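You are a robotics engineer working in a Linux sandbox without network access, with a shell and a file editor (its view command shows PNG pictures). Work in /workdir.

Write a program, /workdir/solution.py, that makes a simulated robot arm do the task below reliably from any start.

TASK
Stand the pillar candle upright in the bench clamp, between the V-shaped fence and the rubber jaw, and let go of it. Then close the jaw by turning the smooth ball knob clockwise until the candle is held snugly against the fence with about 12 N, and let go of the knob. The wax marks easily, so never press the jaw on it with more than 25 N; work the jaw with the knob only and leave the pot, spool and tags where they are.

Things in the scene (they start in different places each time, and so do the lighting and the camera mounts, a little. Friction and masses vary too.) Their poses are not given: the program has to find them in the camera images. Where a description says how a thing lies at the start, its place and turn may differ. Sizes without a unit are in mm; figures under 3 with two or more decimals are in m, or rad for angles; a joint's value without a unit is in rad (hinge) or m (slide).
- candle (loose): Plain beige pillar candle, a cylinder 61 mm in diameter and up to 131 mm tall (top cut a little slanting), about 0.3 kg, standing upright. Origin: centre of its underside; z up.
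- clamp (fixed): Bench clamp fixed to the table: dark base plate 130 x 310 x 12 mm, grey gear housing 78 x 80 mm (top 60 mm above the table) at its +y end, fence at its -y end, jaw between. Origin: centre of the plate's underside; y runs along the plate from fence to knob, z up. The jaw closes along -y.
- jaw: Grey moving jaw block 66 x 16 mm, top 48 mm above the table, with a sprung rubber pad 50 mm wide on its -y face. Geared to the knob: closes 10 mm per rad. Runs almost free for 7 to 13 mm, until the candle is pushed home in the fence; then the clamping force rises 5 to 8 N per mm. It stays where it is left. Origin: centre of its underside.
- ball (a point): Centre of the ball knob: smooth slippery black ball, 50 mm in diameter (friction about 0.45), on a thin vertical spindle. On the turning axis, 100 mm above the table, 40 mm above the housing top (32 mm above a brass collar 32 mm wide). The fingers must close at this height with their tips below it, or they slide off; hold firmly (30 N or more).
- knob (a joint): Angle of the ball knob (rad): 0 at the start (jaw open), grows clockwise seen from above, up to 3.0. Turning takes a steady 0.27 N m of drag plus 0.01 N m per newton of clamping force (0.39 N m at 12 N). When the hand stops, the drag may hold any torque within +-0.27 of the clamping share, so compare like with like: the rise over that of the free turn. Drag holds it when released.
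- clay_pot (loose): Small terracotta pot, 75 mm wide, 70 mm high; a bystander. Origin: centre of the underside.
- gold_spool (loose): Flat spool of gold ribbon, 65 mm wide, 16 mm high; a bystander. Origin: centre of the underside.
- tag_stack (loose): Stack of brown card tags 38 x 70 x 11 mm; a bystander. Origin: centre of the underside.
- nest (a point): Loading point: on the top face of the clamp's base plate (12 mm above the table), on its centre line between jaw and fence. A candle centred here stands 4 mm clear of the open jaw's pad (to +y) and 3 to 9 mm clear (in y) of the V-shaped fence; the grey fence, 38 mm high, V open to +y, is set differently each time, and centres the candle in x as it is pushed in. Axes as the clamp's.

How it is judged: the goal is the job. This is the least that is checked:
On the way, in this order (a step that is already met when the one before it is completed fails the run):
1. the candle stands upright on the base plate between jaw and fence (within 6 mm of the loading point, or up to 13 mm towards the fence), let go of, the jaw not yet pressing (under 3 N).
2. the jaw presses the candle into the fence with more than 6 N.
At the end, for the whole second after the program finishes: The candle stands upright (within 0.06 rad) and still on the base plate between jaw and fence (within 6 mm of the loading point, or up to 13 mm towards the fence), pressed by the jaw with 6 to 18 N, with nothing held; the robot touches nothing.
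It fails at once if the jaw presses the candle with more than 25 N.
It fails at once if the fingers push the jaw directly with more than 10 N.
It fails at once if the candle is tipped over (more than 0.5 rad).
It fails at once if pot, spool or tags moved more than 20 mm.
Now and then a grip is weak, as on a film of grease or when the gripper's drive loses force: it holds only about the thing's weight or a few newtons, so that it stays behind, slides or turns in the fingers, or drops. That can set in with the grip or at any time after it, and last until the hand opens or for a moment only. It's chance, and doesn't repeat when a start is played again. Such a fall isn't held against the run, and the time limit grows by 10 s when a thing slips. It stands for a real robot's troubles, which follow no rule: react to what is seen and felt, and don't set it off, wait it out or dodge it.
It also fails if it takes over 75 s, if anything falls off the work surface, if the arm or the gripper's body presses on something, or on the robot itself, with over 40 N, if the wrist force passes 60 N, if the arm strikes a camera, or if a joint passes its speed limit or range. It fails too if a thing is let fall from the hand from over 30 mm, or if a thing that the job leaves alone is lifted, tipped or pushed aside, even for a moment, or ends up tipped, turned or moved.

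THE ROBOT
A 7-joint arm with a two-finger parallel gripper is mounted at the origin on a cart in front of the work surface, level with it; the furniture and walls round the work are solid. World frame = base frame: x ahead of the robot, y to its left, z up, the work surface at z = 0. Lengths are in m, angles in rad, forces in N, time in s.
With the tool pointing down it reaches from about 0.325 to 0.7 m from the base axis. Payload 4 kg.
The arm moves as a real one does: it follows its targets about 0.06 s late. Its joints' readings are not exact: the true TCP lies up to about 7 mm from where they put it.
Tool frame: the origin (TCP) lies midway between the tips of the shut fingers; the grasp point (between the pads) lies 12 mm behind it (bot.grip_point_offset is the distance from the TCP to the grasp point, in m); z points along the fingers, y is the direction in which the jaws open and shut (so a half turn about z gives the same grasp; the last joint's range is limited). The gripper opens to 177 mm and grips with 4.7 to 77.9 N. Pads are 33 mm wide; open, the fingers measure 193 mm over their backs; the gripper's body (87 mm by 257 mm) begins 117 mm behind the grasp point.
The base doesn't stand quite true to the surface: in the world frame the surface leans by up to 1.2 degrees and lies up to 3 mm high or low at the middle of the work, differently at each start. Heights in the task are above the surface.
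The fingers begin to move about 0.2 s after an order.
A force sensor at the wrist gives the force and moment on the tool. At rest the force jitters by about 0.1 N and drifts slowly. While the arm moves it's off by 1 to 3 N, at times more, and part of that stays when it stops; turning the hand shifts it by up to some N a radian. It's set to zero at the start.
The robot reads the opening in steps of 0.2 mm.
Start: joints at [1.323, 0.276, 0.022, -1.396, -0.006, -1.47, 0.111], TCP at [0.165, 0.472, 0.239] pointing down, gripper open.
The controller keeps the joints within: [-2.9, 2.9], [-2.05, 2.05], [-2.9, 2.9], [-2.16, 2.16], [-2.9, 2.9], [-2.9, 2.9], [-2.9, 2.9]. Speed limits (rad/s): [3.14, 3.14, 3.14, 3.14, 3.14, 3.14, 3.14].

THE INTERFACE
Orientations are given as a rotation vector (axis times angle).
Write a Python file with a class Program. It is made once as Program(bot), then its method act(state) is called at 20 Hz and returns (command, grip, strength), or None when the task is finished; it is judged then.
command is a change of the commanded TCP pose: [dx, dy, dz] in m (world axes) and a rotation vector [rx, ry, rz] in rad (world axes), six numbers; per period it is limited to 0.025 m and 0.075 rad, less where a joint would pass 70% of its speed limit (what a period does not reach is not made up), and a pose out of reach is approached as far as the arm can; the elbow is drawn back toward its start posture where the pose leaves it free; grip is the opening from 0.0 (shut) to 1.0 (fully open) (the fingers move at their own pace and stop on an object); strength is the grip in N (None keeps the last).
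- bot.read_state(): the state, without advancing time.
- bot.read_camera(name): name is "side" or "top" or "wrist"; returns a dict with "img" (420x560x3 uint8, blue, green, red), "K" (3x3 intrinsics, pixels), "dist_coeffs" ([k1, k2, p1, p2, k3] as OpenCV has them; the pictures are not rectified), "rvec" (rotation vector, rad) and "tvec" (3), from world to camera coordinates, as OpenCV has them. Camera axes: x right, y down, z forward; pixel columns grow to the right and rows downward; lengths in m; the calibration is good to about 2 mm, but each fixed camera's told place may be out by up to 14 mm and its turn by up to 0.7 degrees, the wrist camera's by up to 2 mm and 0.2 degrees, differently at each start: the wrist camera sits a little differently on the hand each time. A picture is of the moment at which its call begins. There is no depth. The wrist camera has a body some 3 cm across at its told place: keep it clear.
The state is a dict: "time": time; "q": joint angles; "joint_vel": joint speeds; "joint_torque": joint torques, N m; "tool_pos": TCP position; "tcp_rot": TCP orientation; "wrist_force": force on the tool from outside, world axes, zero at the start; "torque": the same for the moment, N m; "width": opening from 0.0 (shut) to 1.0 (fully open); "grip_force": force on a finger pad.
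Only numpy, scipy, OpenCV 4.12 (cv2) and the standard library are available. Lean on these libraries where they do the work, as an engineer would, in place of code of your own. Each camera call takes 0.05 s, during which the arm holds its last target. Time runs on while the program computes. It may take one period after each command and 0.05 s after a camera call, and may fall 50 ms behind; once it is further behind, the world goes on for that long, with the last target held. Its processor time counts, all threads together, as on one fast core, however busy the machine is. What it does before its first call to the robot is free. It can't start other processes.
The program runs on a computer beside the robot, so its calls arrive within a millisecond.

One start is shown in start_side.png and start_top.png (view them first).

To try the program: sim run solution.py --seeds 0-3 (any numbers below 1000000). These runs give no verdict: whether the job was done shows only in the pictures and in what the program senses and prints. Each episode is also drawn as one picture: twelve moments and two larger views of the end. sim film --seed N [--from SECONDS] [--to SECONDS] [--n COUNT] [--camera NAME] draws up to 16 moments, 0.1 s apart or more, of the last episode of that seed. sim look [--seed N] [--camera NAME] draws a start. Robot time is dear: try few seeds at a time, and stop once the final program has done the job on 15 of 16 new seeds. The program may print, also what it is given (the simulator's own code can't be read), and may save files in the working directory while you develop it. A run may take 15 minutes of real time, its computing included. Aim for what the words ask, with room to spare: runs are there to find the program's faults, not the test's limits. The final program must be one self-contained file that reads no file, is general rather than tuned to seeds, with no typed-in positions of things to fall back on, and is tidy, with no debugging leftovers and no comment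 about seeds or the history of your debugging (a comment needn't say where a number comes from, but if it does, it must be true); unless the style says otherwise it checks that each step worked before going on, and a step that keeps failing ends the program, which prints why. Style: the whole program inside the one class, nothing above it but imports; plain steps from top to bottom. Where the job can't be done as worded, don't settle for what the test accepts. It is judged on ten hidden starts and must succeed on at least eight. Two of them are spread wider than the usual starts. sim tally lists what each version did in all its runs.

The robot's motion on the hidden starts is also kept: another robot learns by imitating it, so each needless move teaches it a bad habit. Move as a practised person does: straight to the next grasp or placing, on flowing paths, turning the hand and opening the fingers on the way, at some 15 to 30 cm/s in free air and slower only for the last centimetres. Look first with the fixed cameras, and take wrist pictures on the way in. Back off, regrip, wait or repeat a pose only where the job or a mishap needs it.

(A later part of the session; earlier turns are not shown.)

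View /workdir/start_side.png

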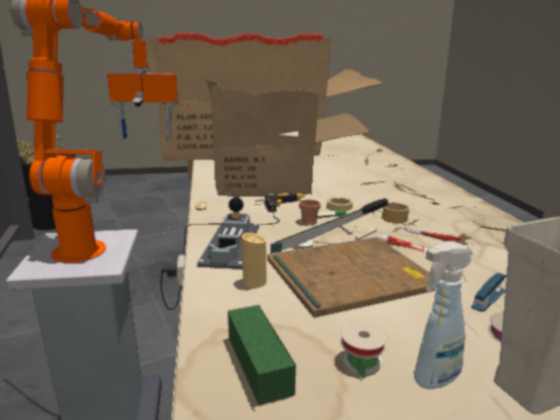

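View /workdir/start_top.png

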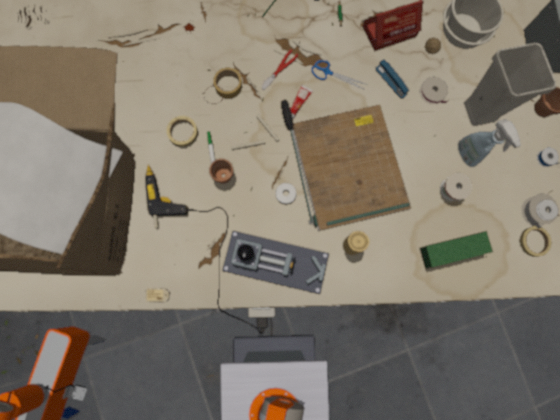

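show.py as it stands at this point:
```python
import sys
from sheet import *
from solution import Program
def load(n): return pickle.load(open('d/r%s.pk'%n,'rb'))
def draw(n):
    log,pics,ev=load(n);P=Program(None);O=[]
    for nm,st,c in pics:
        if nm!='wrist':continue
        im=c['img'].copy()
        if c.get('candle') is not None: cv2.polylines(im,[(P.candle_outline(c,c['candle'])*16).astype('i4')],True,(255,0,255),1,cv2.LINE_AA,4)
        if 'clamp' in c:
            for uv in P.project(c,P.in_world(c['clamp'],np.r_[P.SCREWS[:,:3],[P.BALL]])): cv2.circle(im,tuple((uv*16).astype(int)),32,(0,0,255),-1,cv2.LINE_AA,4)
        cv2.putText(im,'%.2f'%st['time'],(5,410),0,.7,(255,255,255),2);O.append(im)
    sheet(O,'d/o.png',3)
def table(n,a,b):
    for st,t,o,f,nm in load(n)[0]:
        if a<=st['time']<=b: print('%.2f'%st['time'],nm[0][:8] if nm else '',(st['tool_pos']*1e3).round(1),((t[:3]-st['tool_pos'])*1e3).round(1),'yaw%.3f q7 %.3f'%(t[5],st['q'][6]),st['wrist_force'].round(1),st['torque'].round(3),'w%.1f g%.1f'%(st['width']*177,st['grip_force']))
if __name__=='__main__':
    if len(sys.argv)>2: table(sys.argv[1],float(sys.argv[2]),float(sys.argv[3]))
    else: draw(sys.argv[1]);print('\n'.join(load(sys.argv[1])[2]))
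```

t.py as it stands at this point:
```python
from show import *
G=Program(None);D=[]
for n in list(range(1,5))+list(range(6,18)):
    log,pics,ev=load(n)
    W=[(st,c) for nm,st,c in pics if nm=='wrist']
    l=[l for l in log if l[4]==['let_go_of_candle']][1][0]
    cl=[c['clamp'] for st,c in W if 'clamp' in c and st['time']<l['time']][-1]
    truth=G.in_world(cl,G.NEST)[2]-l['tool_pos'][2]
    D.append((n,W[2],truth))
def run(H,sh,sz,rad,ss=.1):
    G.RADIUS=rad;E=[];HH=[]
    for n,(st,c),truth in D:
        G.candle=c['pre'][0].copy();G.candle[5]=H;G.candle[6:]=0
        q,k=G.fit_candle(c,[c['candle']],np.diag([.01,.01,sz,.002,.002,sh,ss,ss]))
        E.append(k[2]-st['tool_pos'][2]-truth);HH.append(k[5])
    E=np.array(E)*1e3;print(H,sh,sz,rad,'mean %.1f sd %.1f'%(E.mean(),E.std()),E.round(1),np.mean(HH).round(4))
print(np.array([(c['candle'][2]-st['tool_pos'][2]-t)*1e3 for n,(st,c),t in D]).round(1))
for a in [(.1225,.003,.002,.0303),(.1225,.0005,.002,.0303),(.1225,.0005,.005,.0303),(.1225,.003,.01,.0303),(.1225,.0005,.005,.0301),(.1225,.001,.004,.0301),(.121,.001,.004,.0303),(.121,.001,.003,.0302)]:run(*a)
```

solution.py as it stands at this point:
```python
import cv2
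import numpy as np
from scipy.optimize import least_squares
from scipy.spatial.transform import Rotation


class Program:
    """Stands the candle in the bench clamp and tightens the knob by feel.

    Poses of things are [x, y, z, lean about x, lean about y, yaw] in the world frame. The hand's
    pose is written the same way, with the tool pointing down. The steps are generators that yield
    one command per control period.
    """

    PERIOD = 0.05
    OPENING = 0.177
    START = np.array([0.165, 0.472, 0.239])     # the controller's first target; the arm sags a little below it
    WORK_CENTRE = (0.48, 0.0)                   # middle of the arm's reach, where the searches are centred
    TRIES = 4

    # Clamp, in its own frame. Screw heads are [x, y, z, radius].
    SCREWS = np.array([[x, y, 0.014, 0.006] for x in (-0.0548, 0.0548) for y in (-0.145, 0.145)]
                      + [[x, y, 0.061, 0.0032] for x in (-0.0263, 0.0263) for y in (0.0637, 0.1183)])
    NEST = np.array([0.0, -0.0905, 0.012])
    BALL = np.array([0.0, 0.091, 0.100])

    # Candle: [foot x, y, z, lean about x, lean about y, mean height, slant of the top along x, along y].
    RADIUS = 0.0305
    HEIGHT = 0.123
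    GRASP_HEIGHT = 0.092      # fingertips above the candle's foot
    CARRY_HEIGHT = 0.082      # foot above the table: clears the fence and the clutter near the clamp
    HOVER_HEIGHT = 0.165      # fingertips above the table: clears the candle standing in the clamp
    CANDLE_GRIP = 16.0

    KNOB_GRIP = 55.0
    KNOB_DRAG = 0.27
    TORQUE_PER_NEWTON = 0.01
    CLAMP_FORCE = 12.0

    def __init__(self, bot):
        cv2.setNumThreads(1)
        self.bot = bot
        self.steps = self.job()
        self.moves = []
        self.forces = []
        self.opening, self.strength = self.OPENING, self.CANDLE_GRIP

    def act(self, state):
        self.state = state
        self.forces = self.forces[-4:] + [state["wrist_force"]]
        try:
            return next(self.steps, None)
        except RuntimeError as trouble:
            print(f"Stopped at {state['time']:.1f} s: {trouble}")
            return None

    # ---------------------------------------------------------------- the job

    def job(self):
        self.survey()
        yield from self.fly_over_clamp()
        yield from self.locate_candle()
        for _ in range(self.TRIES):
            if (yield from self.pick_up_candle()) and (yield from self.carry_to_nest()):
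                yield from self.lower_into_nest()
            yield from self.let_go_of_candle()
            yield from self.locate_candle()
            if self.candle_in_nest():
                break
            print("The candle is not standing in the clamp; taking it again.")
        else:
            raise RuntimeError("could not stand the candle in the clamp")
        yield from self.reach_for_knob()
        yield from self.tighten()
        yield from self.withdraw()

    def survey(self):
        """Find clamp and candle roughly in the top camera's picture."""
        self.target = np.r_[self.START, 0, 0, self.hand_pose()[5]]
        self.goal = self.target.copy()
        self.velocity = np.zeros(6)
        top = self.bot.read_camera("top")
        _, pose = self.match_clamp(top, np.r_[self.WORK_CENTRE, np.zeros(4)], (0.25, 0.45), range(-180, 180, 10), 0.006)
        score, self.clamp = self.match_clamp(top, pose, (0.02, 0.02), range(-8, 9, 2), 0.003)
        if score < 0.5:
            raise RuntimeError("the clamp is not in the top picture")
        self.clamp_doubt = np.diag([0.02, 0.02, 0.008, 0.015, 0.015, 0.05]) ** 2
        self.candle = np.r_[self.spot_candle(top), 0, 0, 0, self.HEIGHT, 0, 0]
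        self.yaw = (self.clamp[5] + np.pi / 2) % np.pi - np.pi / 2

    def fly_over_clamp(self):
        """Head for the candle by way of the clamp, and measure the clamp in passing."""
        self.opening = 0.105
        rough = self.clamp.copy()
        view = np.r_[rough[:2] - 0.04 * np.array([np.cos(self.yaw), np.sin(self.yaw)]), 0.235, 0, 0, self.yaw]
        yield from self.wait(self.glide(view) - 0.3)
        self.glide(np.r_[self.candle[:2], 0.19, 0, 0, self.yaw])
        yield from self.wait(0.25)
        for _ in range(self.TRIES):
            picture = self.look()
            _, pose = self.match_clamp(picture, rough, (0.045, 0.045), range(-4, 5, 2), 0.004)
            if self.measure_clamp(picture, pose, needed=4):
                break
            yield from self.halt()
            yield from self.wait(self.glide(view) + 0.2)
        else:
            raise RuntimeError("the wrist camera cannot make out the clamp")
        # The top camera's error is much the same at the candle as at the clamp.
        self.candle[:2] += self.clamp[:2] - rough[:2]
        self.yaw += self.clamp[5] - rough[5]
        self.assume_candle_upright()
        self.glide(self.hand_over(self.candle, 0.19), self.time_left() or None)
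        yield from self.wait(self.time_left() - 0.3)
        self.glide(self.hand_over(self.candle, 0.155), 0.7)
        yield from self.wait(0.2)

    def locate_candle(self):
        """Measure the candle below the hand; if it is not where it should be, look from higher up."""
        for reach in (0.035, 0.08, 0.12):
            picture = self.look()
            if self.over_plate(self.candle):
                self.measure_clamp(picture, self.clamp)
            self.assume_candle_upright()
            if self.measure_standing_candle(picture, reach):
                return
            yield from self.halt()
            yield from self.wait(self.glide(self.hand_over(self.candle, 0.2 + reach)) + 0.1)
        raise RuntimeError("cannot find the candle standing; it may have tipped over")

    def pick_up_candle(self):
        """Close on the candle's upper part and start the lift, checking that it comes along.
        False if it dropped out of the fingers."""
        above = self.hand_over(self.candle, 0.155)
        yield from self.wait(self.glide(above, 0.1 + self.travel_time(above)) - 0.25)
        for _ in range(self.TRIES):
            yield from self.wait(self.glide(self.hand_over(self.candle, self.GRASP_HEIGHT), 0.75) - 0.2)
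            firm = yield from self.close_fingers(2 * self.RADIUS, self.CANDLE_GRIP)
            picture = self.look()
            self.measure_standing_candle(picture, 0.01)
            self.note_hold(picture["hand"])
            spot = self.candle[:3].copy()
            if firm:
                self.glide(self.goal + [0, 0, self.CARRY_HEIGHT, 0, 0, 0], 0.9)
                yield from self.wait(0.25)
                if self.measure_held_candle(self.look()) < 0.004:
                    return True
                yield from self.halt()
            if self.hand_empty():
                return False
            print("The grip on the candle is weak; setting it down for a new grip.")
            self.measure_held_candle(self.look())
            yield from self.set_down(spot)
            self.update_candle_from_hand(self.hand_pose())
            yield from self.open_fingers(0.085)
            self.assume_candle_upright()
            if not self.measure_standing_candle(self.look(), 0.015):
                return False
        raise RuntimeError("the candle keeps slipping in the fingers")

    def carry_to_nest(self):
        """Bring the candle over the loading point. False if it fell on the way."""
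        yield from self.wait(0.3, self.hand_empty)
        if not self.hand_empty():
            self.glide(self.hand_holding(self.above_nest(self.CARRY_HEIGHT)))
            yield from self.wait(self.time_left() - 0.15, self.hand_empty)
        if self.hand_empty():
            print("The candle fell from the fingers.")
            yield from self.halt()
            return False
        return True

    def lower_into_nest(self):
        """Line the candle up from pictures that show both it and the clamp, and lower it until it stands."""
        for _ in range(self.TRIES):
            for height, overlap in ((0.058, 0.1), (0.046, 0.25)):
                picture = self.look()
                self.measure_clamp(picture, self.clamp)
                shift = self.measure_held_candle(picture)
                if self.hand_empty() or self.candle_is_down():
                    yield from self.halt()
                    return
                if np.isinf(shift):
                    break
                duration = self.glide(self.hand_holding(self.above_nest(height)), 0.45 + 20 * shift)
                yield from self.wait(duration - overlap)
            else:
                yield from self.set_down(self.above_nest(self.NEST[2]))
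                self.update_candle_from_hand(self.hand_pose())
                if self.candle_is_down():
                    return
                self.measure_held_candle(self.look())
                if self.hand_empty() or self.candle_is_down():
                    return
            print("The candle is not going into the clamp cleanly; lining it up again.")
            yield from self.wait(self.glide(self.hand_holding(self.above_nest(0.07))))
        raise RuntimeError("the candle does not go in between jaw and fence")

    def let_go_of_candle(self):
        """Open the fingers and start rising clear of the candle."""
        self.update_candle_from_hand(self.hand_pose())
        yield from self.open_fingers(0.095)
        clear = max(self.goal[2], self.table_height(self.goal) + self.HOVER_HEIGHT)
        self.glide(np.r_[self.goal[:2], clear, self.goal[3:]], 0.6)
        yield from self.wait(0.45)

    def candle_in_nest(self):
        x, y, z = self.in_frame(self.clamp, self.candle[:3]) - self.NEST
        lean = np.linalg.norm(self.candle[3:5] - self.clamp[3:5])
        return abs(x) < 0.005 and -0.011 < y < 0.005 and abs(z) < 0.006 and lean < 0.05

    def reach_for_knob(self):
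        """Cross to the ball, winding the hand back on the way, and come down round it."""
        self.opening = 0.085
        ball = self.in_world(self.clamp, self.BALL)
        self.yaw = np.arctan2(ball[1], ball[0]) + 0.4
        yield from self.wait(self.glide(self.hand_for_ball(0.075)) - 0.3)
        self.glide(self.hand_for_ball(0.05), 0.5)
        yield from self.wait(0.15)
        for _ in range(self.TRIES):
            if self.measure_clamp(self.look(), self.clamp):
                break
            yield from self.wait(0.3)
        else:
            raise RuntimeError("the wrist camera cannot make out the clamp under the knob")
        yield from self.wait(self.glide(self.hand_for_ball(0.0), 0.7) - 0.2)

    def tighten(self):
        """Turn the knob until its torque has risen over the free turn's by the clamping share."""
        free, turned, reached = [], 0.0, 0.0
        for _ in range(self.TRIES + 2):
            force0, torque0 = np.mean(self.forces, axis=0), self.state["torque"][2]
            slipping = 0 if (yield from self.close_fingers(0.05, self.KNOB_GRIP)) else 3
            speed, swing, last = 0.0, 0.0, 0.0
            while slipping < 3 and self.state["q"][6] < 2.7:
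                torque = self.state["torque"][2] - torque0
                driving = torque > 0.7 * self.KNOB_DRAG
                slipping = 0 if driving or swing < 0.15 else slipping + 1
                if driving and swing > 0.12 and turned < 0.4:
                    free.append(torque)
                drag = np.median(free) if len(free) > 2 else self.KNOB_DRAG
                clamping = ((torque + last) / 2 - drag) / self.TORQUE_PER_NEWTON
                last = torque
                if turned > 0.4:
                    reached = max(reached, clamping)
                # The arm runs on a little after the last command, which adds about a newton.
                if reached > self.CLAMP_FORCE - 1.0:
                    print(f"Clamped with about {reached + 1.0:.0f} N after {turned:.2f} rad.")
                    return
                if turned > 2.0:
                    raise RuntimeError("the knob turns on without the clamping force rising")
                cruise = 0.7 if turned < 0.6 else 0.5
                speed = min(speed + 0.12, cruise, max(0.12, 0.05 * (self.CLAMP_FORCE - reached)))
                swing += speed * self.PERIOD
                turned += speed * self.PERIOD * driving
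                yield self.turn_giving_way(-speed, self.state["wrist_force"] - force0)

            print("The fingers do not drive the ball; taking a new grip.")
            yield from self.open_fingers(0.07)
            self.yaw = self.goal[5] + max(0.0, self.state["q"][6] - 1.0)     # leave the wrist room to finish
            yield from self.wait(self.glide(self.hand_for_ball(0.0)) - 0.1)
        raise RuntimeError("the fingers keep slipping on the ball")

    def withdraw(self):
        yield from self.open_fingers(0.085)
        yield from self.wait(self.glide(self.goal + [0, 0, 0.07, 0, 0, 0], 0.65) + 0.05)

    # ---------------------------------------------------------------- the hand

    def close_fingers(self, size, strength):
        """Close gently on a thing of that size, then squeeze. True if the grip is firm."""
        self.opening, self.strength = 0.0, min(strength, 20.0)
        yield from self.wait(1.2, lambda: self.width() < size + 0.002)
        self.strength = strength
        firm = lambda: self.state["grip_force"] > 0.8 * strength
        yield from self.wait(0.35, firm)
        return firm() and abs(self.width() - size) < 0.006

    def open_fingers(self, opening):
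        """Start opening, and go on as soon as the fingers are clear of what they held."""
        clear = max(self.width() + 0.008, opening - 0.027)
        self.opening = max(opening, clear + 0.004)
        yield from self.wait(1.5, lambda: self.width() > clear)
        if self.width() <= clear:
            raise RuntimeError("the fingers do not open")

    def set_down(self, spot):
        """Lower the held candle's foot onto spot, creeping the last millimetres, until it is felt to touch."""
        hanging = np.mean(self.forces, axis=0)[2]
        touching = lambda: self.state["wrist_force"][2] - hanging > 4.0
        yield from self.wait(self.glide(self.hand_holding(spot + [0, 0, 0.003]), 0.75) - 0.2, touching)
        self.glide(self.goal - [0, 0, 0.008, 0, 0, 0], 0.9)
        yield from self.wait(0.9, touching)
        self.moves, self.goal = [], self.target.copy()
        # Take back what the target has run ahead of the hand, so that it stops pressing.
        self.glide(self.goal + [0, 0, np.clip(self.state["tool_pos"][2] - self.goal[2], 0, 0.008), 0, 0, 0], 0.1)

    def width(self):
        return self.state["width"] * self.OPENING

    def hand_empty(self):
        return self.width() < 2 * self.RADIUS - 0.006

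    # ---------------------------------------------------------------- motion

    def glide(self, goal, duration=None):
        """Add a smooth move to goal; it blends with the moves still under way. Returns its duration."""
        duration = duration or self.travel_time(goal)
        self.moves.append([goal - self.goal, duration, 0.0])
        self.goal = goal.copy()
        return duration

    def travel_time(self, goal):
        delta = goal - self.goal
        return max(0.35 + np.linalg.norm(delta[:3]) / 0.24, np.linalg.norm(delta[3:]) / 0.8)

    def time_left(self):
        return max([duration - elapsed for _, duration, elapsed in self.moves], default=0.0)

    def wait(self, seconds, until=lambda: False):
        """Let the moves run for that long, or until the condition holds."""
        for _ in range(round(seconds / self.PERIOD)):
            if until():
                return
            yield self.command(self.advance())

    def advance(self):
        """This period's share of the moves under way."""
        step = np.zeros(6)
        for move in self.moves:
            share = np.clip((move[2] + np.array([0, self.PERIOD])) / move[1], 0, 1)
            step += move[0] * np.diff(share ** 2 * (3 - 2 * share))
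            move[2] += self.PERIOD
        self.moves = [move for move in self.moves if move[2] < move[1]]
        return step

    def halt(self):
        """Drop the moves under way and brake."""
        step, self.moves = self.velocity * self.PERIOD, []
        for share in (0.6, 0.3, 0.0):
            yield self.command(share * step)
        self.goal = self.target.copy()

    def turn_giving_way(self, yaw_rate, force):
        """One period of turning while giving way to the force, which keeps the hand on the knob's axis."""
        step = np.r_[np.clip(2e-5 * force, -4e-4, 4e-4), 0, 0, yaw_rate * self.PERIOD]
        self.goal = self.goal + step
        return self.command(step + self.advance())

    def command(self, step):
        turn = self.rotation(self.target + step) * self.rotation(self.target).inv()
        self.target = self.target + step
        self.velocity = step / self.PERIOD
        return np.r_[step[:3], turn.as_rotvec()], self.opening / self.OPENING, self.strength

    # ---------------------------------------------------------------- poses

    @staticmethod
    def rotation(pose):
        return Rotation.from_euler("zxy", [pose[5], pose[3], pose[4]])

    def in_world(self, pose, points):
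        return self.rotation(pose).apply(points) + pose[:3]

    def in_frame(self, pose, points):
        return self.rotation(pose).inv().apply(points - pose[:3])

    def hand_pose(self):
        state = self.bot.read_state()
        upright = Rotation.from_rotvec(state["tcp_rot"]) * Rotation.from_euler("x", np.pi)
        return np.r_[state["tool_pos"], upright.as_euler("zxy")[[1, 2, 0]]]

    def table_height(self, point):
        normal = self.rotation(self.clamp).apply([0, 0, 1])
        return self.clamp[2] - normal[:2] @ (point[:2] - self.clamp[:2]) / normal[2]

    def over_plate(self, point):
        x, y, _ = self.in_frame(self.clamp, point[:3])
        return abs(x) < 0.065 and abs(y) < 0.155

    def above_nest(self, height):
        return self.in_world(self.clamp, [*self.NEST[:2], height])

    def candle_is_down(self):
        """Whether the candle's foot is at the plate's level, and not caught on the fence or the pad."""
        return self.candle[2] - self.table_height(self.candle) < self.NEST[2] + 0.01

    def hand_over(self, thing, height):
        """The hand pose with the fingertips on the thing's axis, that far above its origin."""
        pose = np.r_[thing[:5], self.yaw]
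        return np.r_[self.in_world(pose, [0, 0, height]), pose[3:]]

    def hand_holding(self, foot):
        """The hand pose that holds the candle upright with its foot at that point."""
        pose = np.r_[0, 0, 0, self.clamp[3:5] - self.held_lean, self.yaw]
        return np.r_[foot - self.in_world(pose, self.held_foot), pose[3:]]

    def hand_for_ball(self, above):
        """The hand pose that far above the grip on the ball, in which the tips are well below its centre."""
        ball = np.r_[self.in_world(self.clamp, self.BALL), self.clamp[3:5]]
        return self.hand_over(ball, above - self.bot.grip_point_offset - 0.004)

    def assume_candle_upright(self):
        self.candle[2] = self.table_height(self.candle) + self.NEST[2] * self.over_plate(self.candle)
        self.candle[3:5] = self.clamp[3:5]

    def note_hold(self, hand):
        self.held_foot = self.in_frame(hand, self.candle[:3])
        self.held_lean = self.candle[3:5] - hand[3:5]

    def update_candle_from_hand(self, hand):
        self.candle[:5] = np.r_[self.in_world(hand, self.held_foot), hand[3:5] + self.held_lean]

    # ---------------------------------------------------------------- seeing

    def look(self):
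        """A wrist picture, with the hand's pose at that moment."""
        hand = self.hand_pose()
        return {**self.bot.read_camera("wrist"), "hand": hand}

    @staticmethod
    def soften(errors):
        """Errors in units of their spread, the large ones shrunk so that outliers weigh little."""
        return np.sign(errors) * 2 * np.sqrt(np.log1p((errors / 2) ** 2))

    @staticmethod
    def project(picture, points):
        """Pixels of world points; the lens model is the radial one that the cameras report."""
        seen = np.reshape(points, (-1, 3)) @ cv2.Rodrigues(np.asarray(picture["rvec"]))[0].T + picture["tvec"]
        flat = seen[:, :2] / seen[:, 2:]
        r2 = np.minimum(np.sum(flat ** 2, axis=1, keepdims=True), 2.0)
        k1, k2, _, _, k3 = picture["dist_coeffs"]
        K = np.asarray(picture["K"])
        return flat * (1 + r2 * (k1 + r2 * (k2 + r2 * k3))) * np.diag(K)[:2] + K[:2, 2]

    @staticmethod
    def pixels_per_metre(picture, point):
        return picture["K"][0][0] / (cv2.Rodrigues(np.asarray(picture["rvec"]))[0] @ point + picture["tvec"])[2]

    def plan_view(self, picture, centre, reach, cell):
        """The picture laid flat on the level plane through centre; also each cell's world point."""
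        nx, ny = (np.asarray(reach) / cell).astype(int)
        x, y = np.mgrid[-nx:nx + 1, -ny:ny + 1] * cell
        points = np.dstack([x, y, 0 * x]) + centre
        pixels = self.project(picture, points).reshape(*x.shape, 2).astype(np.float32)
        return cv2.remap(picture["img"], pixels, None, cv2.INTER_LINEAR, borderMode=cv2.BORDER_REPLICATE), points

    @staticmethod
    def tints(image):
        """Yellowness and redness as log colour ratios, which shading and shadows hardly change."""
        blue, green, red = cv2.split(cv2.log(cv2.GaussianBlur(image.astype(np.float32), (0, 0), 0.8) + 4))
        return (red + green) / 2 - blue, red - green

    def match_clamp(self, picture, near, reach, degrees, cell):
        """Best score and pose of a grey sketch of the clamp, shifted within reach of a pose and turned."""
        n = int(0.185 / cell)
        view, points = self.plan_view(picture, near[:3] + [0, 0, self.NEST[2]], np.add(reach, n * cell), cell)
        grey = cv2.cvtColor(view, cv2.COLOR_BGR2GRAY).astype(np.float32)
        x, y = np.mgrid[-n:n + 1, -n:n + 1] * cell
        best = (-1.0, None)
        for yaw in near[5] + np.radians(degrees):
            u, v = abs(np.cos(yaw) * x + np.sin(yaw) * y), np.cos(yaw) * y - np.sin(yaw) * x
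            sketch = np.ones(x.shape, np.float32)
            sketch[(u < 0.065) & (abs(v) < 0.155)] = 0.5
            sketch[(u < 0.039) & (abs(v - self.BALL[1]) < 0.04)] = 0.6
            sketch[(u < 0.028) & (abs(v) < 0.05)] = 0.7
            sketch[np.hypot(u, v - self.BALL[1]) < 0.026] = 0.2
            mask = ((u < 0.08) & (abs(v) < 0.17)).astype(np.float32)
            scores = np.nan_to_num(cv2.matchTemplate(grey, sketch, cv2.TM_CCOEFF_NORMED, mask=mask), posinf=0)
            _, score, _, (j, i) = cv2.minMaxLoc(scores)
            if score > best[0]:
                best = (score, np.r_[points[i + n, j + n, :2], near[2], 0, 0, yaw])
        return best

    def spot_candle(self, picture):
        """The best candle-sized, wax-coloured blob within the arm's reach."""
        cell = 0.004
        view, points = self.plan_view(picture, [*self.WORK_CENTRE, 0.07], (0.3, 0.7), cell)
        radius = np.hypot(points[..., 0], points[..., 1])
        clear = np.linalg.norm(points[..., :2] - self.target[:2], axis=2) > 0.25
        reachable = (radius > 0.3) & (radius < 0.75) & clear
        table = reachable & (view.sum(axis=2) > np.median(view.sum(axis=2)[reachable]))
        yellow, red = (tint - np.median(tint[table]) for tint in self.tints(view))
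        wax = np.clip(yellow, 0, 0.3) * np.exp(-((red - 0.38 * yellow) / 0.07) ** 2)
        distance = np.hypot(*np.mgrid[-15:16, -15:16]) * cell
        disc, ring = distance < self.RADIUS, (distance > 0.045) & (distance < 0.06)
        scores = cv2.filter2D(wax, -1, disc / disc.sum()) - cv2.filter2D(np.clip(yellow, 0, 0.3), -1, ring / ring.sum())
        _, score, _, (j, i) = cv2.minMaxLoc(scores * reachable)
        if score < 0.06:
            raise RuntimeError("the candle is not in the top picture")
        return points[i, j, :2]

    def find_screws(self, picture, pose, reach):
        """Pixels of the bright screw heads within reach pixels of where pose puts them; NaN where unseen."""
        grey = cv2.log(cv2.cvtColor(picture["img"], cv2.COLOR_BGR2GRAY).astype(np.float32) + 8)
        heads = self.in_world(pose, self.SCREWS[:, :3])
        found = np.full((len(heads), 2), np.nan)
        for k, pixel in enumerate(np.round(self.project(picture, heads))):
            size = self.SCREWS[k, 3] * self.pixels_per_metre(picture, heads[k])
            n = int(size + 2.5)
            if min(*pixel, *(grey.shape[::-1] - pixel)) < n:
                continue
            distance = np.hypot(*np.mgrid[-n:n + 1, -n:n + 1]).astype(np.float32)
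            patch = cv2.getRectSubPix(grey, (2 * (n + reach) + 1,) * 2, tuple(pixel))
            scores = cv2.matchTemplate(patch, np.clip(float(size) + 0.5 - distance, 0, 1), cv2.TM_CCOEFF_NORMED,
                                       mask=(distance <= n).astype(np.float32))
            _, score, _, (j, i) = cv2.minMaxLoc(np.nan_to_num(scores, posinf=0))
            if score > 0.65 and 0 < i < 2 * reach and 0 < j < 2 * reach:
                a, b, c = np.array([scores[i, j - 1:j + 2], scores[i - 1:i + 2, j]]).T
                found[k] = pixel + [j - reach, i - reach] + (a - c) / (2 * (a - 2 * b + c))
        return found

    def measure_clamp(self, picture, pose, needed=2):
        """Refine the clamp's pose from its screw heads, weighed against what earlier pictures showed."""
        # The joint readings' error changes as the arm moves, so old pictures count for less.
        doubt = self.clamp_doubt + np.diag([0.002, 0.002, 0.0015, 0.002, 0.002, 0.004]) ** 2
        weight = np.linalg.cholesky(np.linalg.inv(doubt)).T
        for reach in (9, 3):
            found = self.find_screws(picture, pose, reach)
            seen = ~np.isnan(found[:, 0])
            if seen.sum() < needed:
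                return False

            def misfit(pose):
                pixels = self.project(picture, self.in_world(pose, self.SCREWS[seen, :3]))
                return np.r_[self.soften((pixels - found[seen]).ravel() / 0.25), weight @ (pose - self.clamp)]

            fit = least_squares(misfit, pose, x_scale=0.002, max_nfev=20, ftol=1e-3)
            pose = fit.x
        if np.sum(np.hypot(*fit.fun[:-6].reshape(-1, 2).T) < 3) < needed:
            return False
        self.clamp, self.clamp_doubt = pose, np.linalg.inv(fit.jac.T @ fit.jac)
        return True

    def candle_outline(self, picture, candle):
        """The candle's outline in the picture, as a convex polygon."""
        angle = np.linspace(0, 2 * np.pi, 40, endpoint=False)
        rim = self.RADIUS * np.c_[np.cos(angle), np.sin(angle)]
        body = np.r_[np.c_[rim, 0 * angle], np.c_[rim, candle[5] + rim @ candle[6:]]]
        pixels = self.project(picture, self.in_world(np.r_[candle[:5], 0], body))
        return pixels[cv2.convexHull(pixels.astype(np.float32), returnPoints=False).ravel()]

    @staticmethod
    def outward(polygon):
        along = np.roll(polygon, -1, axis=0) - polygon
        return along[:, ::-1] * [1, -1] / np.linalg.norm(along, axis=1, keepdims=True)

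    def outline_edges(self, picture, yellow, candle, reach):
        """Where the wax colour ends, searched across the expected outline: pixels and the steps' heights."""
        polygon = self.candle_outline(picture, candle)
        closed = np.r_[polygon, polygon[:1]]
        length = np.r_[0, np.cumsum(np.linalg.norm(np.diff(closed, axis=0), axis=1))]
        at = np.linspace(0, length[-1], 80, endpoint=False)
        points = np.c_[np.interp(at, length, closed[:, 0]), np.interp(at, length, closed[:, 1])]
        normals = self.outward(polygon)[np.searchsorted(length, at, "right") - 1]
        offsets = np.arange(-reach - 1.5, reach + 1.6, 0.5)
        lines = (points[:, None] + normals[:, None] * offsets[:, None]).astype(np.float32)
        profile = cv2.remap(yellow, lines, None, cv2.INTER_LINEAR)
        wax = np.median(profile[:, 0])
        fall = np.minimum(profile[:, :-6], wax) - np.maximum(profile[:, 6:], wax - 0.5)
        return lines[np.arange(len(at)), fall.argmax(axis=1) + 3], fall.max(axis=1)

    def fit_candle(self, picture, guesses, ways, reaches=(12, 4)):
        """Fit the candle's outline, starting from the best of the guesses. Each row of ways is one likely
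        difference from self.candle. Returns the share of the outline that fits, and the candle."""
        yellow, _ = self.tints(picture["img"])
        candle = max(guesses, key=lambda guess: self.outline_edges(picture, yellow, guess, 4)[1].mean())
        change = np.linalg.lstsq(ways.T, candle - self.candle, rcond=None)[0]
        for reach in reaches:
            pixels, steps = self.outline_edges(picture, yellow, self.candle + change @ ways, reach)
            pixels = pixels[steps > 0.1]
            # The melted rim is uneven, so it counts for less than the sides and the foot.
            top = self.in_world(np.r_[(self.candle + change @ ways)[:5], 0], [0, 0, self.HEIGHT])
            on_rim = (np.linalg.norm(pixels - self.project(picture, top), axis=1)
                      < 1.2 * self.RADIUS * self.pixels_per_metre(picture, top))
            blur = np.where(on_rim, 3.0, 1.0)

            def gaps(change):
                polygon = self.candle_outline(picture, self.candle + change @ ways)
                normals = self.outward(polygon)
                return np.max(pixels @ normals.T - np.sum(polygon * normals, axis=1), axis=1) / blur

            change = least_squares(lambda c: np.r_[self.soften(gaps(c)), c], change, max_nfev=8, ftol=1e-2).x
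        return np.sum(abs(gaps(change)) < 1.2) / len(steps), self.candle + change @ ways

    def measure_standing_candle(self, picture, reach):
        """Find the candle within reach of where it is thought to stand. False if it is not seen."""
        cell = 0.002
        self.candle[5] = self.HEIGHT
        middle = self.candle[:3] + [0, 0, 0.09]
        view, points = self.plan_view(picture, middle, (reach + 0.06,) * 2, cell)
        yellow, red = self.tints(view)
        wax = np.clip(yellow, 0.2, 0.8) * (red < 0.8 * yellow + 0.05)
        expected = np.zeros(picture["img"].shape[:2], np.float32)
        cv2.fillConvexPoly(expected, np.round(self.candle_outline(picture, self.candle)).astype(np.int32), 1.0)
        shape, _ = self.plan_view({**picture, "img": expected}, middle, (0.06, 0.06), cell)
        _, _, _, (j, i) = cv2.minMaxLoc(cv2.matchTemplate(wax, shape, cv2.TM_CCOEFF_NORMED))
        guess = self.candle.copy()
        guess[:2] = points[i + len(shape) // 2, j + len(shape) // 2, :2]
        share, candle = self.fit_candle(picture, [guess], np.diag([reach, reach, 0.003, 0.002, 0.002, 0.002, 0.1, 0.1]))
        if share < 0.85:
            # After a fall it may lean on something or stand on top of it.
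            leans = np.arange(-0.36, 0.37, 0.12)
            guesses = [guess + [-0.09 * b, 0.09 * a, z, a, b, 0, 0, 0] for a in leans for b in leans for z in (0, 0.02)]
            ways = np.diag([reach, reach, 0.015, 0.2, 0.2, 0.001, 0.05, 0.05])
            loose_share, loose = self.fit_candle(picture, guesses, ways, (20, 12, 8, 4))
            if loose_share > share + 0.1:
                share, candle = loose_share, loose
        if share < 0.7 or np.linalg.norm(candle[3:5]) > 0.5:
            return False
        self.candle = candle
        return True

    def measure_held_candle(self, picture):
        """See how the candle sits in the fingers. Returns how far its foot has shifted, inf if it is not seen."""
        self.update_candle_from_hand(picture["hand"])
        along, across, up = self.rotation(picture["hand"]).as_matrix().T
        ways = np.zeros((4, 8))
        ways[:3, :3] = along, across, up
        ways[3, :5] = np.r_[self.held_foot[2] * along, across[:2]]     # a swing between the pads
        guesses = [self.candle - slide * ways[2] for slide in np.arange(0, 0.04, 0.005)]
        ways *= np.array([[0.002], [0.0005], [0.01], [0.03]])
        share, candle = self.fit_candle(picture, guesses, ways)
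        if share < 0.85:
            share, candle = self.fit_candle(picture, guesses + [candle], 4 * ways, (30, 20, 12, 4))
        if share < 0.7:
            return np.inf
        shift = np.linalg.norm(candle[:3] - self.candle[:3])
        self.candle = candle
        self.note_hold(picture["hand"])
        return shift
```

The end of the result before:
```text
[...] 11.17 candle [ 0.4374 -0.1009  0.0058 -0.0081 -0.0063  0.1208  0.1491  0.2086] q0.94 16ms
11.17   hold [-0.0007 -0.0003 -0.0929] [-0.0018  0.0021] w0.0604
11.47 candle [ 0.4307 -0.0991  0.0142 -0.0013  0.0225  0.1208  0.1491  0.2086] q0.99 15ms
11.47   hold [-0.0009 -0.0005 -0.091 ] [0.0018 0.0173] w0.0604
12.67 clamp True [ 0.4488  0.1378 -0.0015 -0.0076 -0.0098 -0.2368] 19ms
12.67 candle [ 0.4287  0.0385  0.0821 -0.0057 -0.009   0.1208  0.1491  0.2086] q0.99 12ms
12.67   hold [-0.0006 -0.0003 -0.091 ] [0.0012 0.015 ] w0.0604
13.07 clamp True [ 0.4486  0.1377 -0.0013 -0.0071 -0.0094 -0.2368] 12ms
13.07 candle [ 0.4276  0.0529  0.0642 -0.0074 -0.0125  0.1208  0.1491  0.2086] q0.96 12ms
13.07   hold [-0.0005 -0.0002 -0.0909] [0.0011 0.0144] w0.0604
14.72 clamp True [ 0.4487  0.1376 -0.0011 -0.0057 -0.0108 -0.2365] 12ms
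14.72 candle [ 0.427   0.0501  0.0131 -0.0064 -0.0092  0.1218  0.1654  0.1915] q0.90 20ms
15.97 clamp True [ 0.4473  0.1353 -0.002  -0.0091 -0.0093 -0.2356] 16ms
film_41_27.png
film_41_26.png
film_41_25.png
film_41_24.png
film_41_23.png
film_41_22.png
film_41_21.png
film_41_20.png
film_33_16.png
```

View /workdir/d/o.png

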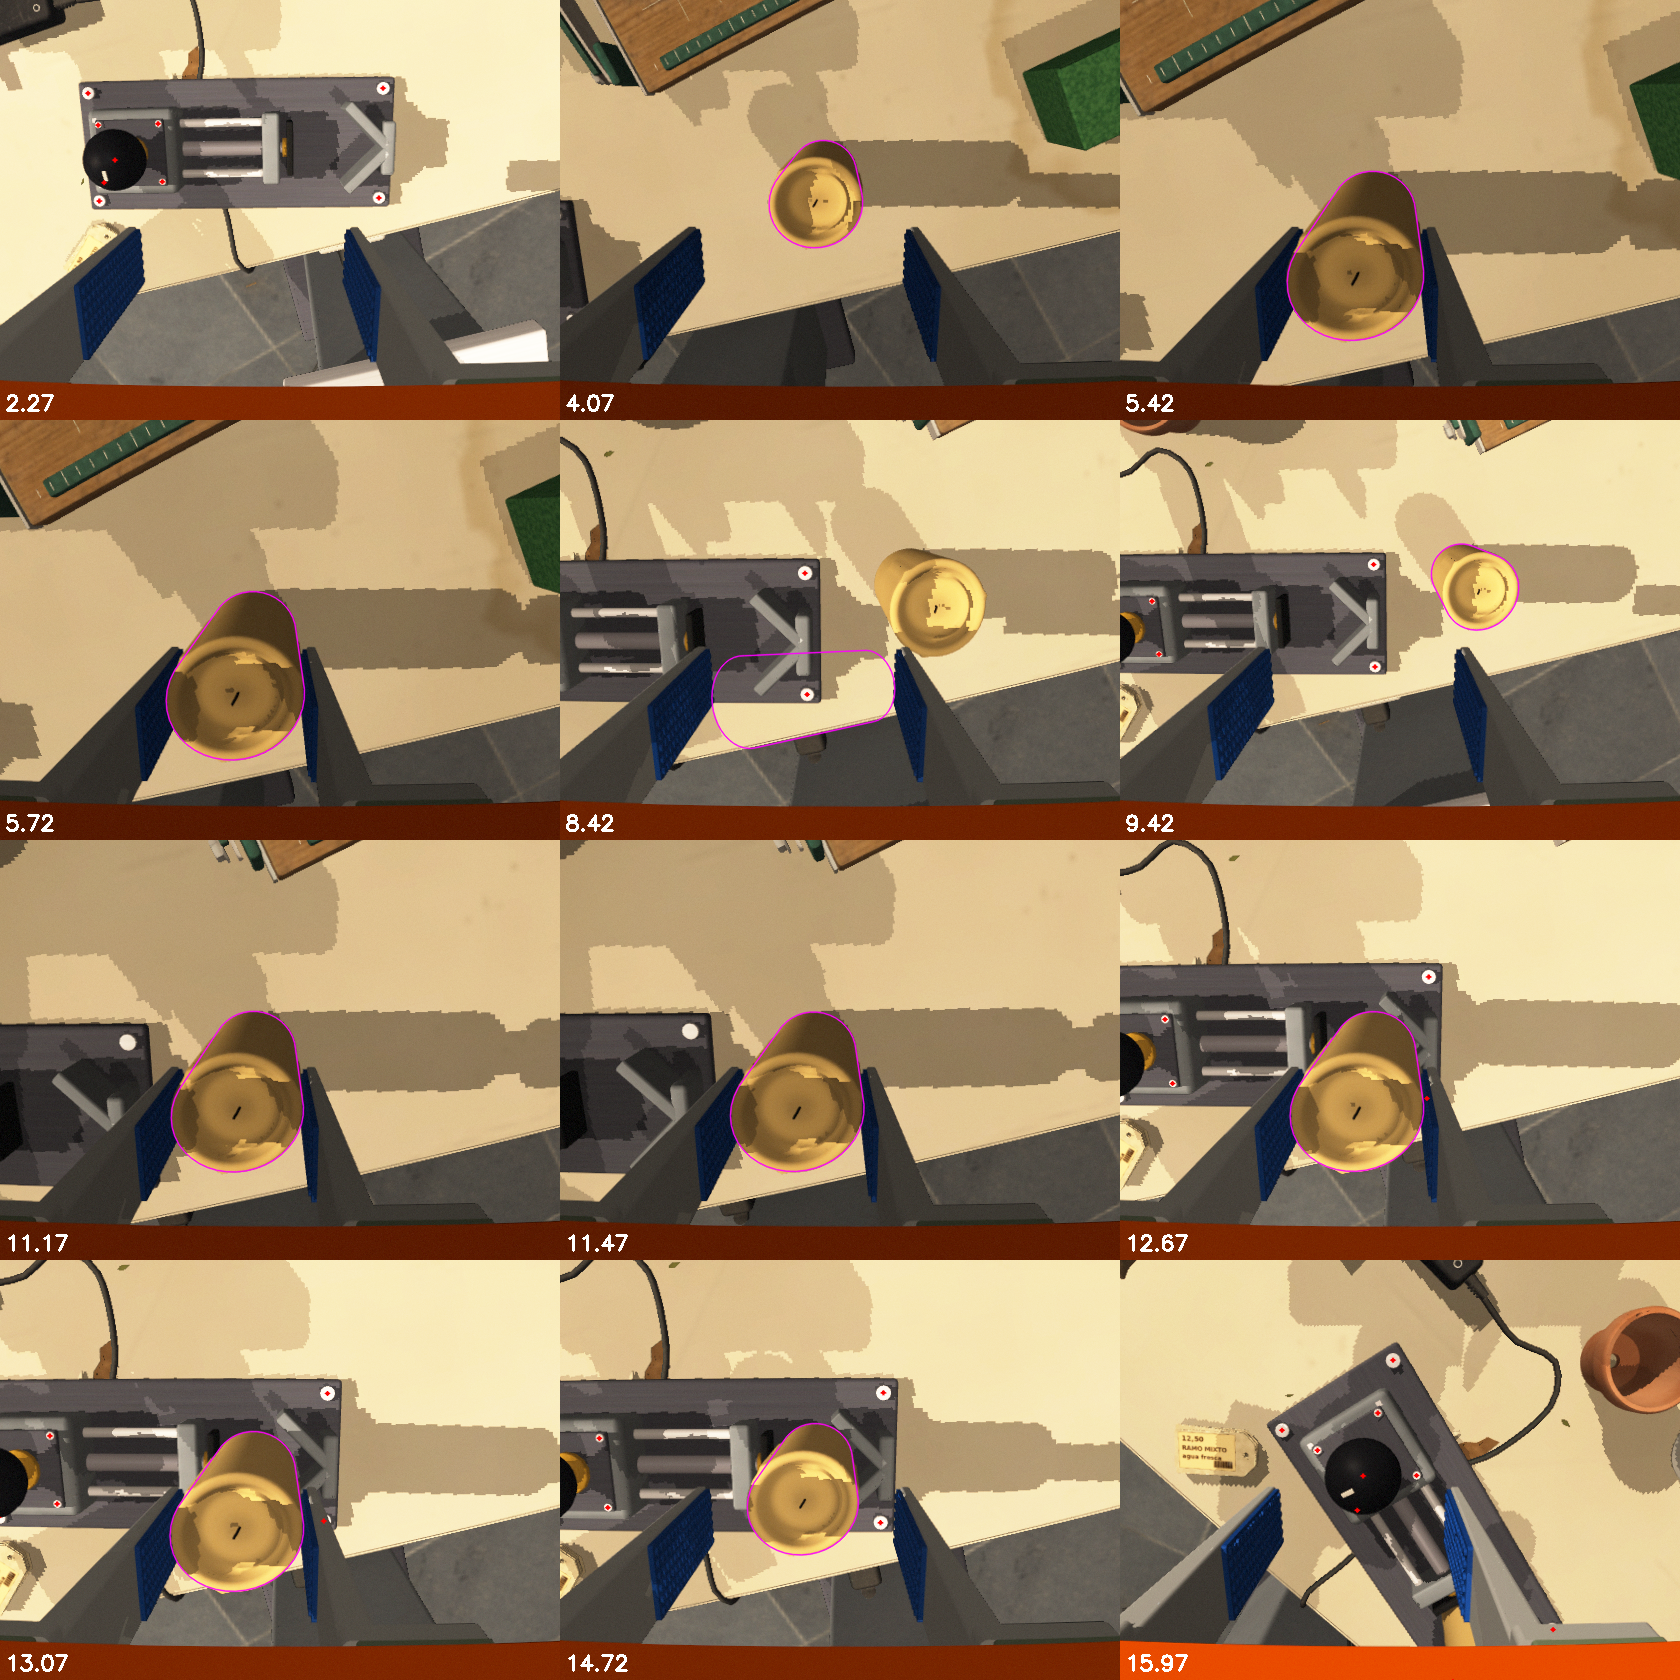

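```bash
cd /workdir; python3 - <<'E'
s=open('solution.py').read()
def R(a,b,n=1):
    global s
    assert s.count(a)>=1,a
    s=s.replace(a,b)
def between(a,b,new):
    global s
    i=s.index(a);j=s.index(b,i);s=s[:i]+new+s[j:]
between('        for reach in (0.035, 0.08, 0.12):','        raise RuntimeError("cannot find the candle','''        for _ in range(self.TRIES):
            picture = self.look()
            if self.over_plate(self.candle):
                self.measure_clamp(picture, self.clamp)
            self.assume_candle_upright()
            if self.measure_standing_candle(picture, 0.035) or self.measure_standing_candle(picture, 0.12):
                return
            yield from self.halt()
            yield from self.wait(self.glide(self.hand_over(self.candle, 0.28)) + 0.1)
''')
R('''                if self.measure_held_candle(self.look()) < 0.004:
                    return True
                yield from self.halt()
            if self.hand_empty():
''','''                if self.measure_held_candle(self.look()) < 0.005:
                    return True
                yield from self.halt()
            if (yield from self.candle_dropped()):
''')
between('        yield from self.wait(0.3, self.hand_empty)','    def lower_into_nest','''        for _ in range(self.TRIES):
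            yield from self.wait(self.time_left() - 0.35, self.hand_empty)
            if not self.hand_empty():
                duration = self.glide(self.hand_holding(self.above_nest(self.CARRY_HEIGHT)))
                yield from self.wait(duration - 0.15, self.hand_empty)
            if not self.hand_empty():
                return True
            if (yield from self.candle_dropped()):
                return False
            height = self.hand_holding(self.above_nest(self.CARRY_HEIGHT))[2]
            self.glide(np.r_[self.goal[:2], height, self.goal[3:]])
        raise RuntimeError("the grip on the candle keeps failing")

''')
R('''                if self.hand_empty() or self.candle_is_down():
                    yield from self.halt()
                    return
''','''                if (yield from self.candle_dropped()):
                    return
                if self.candle_is_down():
                    yield from self.halt()
                    return
''')
R('''                if self.hand_empty() or self.candle_is_down():
                    return''','''                if self.candle_is_down() or (yield from self.candle_dropped()):
                    return''')
R('''        return self.width() < 2 * self.RADIUS - 0.006
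''','''        return self.width() < 2 * self.RADIUS - 0.006 or self.state["grip_force"] < 0.3

    def candle_dropped(self):
        """If the fingers feel nothing, stop, and see whether that lasts."""
        if not self.hand_empty():
            return False
        yield from self.halt()
        yield from self.wait(0.1)
        if self.hand_empty():
            print("The candle fell from the fingers.")
        return self.hand_empty()
''')
R('''        ways *= np.array([[0.002], [0.0005], [0.01], [0.03]])
        share, candle = self.fit_candle(picture, guesses, ways)
        if share < 0.85:
            share, candle = self.fit_candle(picture, guesses + [candle], 4 * ways, (30, 20, 12, 4))
''','''        share, candle = self.fit_candle(picture, guesses, np.diag([0.002, 0.0005, 0.006, 0.005]) @ ways)
        if share < 0.85:
            ways = np.diag([0.008, 0.001, 0.03, 0.12]) @ ways
            share, candle = self.fit_candle(picture, guesses + [candle], ways, (30, 20, 12, 4))
''')
R('''        free, turned, reached = [], 0.0, 0.0
''','''        free, turned, reached = [], 0.0, 0.0
        force0, torque0 = np.mean(self.forces, axis=0), self.state["torque"][2]
''')
R('''            force0, torque0 = np.mean(self.forces, axis=0), self.state["torque"][2]
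''','')
R('self.glide(self.hand_for_ball(0.0)) - 0.1)','self.glide(self.hand_for_ball(0.0)) - 0.25)')
R('red < 0.8 * yellow + 0.05','red < 0.55 * yellow + 0.05')
open('solution.py','w').write(s)
E
cat > t.py <<'E'
from show import *
import glob
class B:
    def read_state(s):return st
    def read_camera(s,n):return c
orig=cv2.minMaxLoc
for n in range(1,len(glob.glob('d/r*.pk'))):
    log,pics,ev=load(n);_,st,c=pics[0];S=[]
    def mm(x): S.append(x.copy());return orig(x)
    cv2.minMaxLoc=mm;G=Program(B());G.survey();cv2.minMaxLoc=orig
    m=np.array([x.max() for x in S[:36]]);k=m.argmax();far=[m[j] for j in range(36) if min((j-k)%36,(k-j)%36)>2]
    x=S[-1];_,v,_,p=orig(x);cv2.circle(x,p,15,0,-1);v2=x.max()
    W=[(s,c) for nm,s,c in pics if nm=='wrist']
    hand=lambda s:np.r_[s['tool_pos'],(Rot.from_rotvec(s['tcp_rot'])*Rot.from_euler('x',np.pi)).as_euler('zxy')[[1,2,0]]]
    rough=G.clamp.copy();cand=G.candle[:2].copy();G.clamp=W[0][1]['clamp'];G.candle[:2]+=G.clamp[:2]-rough[:2];pre=G.candle[:2].copy();G.assume_candle_upright()
    ok=G.measure_standing_candle(W[1][1],.035);e=np.linalg.norm(G.candle[:2]-pre);k1=G.candle.copy();G.assume_candle_upright();ok2=G.measure_standing_candle(W[1][1],.12);e2=np.linalg.norm(G.candle[:2]-k1[:2]);G.candle=k1
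    G.measure_standing_candle(W[2][1],.01);G.note_hold(hand(W[2][0]));sh=[]
    for s,c2 in W[3:6]: sh.append(G.measure_held_candle({**c2,'hand':hand(s)})*1e3)
    print(n,'clamp %.2f/%.2f cand %.2f/%.2f'%(m[k],max(far),v,v2),'err %.0f %.0f'%(np.linalg.norm(G.clamp[:2]-rough[:2])*1e3,e*1e3),'yawerr %.3f'%(G.clamp[5]-rough[5]),ok,ok2,round(e2*1e3,1),np.round(sh,1),G.held_lean.round(3))
c=load(20)[1][-1][2];y,r=G.tints(c['img']);print('pot',y[120:150,480:490].mean(),r[120:150,480:490].mean(),y[100:130,510:550].mean(),r[100:130,510:550].mean())
c=load(9)[1][3][2];y,r=G.tints(c['img']);print('cand',y[200:300,210:270].mean(),r[200:300,210:270].mean())
E
python3 t.py
```

```text
1 clamp 0.79/0.70 cand 0.22/0.10 err 6 8 yawerr 0.031 True True 0.1 [0.1 0.6 0.4] [ 0.001 -0.005]
2 clamp 0.86/0.80 cand 0.25/0.10 err 16 3 yawerr -0.000 True True 0.1 [0.2 0.2 0.2] [-0.005 -0.002]
3 clamp 0.84/0.79 cand 0.22/0.14 err 17 7 yawerr 0.010 True True 0.0 [0.8 0.6 0.4] [-0.007  0.014]
4 clamp 0.68/0.62 cand 0.23/0.13 err 8 4 yawerr 0.031 True True 0.1 [0.7 0.3 0.1] [0.003 0.006]
5 clamp 0.74/0.66 cand 0.18/0.09 err 13 1 yawerr 0.031 True True 0.1 [ 9.8 40.6 31.6] [-0.     0.014]
6 clamp 0.84/0.79 cand 0.13/0.09 err 7 6 yawerr 0.024 True True 0.1 [0.2 0.5 0.5] [-0.002  0.002]
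7 clamp 0.76/0.71 cand 0.17/0.09 err 11 3 yawerr 0.002 True True 0.1 [0.3 0.2 0.1] [-0.004 -0.002]
8 clamp 0.84/0.78 cand 0.20/0.03 err 8 3 yawerr -0.003 True True 0.2 [0.2 0.2 0.3] [-0.    -0.003]
9 clamp 0.77/0.70 cand 0.15/0.09 err 13 8 yawerr 0.030 True True 0.1 [0.3 0.4 0.2] [-0.003  0.005]
10 clamp 0.77/0.73 cand 0.21/0.11 err 4 2 yawerr 0.028 True True 0.1 [0.5 0.2 0.4] [-0.001  0.007]
11 clamp 0.77/0.73 cand 0.21/0.06 err 6 6 yawerr 0.007 True True 0.2 [0.6 0.5 0.1] [0.001 0.006]
12 clamp 0.75/0.70 cand 0.23/0.10 err 10 3 yawerr 0.026 True True 0.2 [0.7 0.4 0.4] [-0.004 -0.001]
13 clamp 0.74/0.68 cand 0.25/0.10 err 24 4 yawerr -0.001 True True 0.1 [0.3 0.4 0.5] [0.001 0.001]
14 clamp 0.80/0.77 cand 0.23/0.09 err 12 3 yawerr 0.014 True True 0.1 [0.2 0.3 0.3] [-0.002 -0.006]
15 clamp 0.81/0.78 cand 0.24/0.09 err 11 2 yawerr -0.002 True True 0.1 [0.3 0.5 0.3] [-0.    -0.001]
16 clamp 0.79/0.73 cand 0.20/0.09 err 20 2 yawerr 0.022 True True 0.1 [0.6 0.8 0.5] [-0.002  0.01 ]
17 clamp 0.83/0.76 cand 0.14/0.08 err 8 13 yawerr 0.002 True True 0.1 [1.8 0.6 0.3] [-0.002 -0.01 ]
18 clamp 0.73/0.71 cand 0.17/0.08 err 11 3 yawerr 0.029 True True 0.1 [ 9.2 13.6 11.1] [0.001 0.019]
19 clamp 0.78/0.72 cand 0.18/0.10 err 15 11 yawerr 0.005 True True 0.1 [0.4 inf inf] [-0.002 -0.003]
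20 clamp 0.68/0.66 cand 0.25/0.11 err 15 9 yawerr 0.009 True True 0.2 [1.1 inf inf] [-0.001  0.004]
21 clamp 0.85/0.76 cand 0.17/0.09 err 12 6 yawerr 0.037 True True 0.1 [0.9 inf 1.5] [-0.   -0.01]
22 clamp 0.79/0.74 cand 0.13/0.04 err 19 8 yawerr -0.002 True True 0.0 [0.1 0.3 inf] [-0.001 -0.002]
23 clamp 0.83/0.75 cand 0.18/0.10 err 7 0 yawerr 0.010 True True 0.1 [0.2 0.3 0.2] [-0.     0.002]
24 clamp 0.70/0.64 cand 0.16/0.12 err 21 5 yawerr -0.002 True True 0.0 [0.3 0.2 0.4] [-0.003 -0.001]
25 clamp 0.86/0.79 cand 0.21/0.07 err 22 2 yawerr 0.027 True True 0.1 [0.2 0.3 0.3] [-0.002 -0.005]
pot 0.5795044 0.35942948 0.72752595 0.5094056
cand 0.7878652 0.30694616
```

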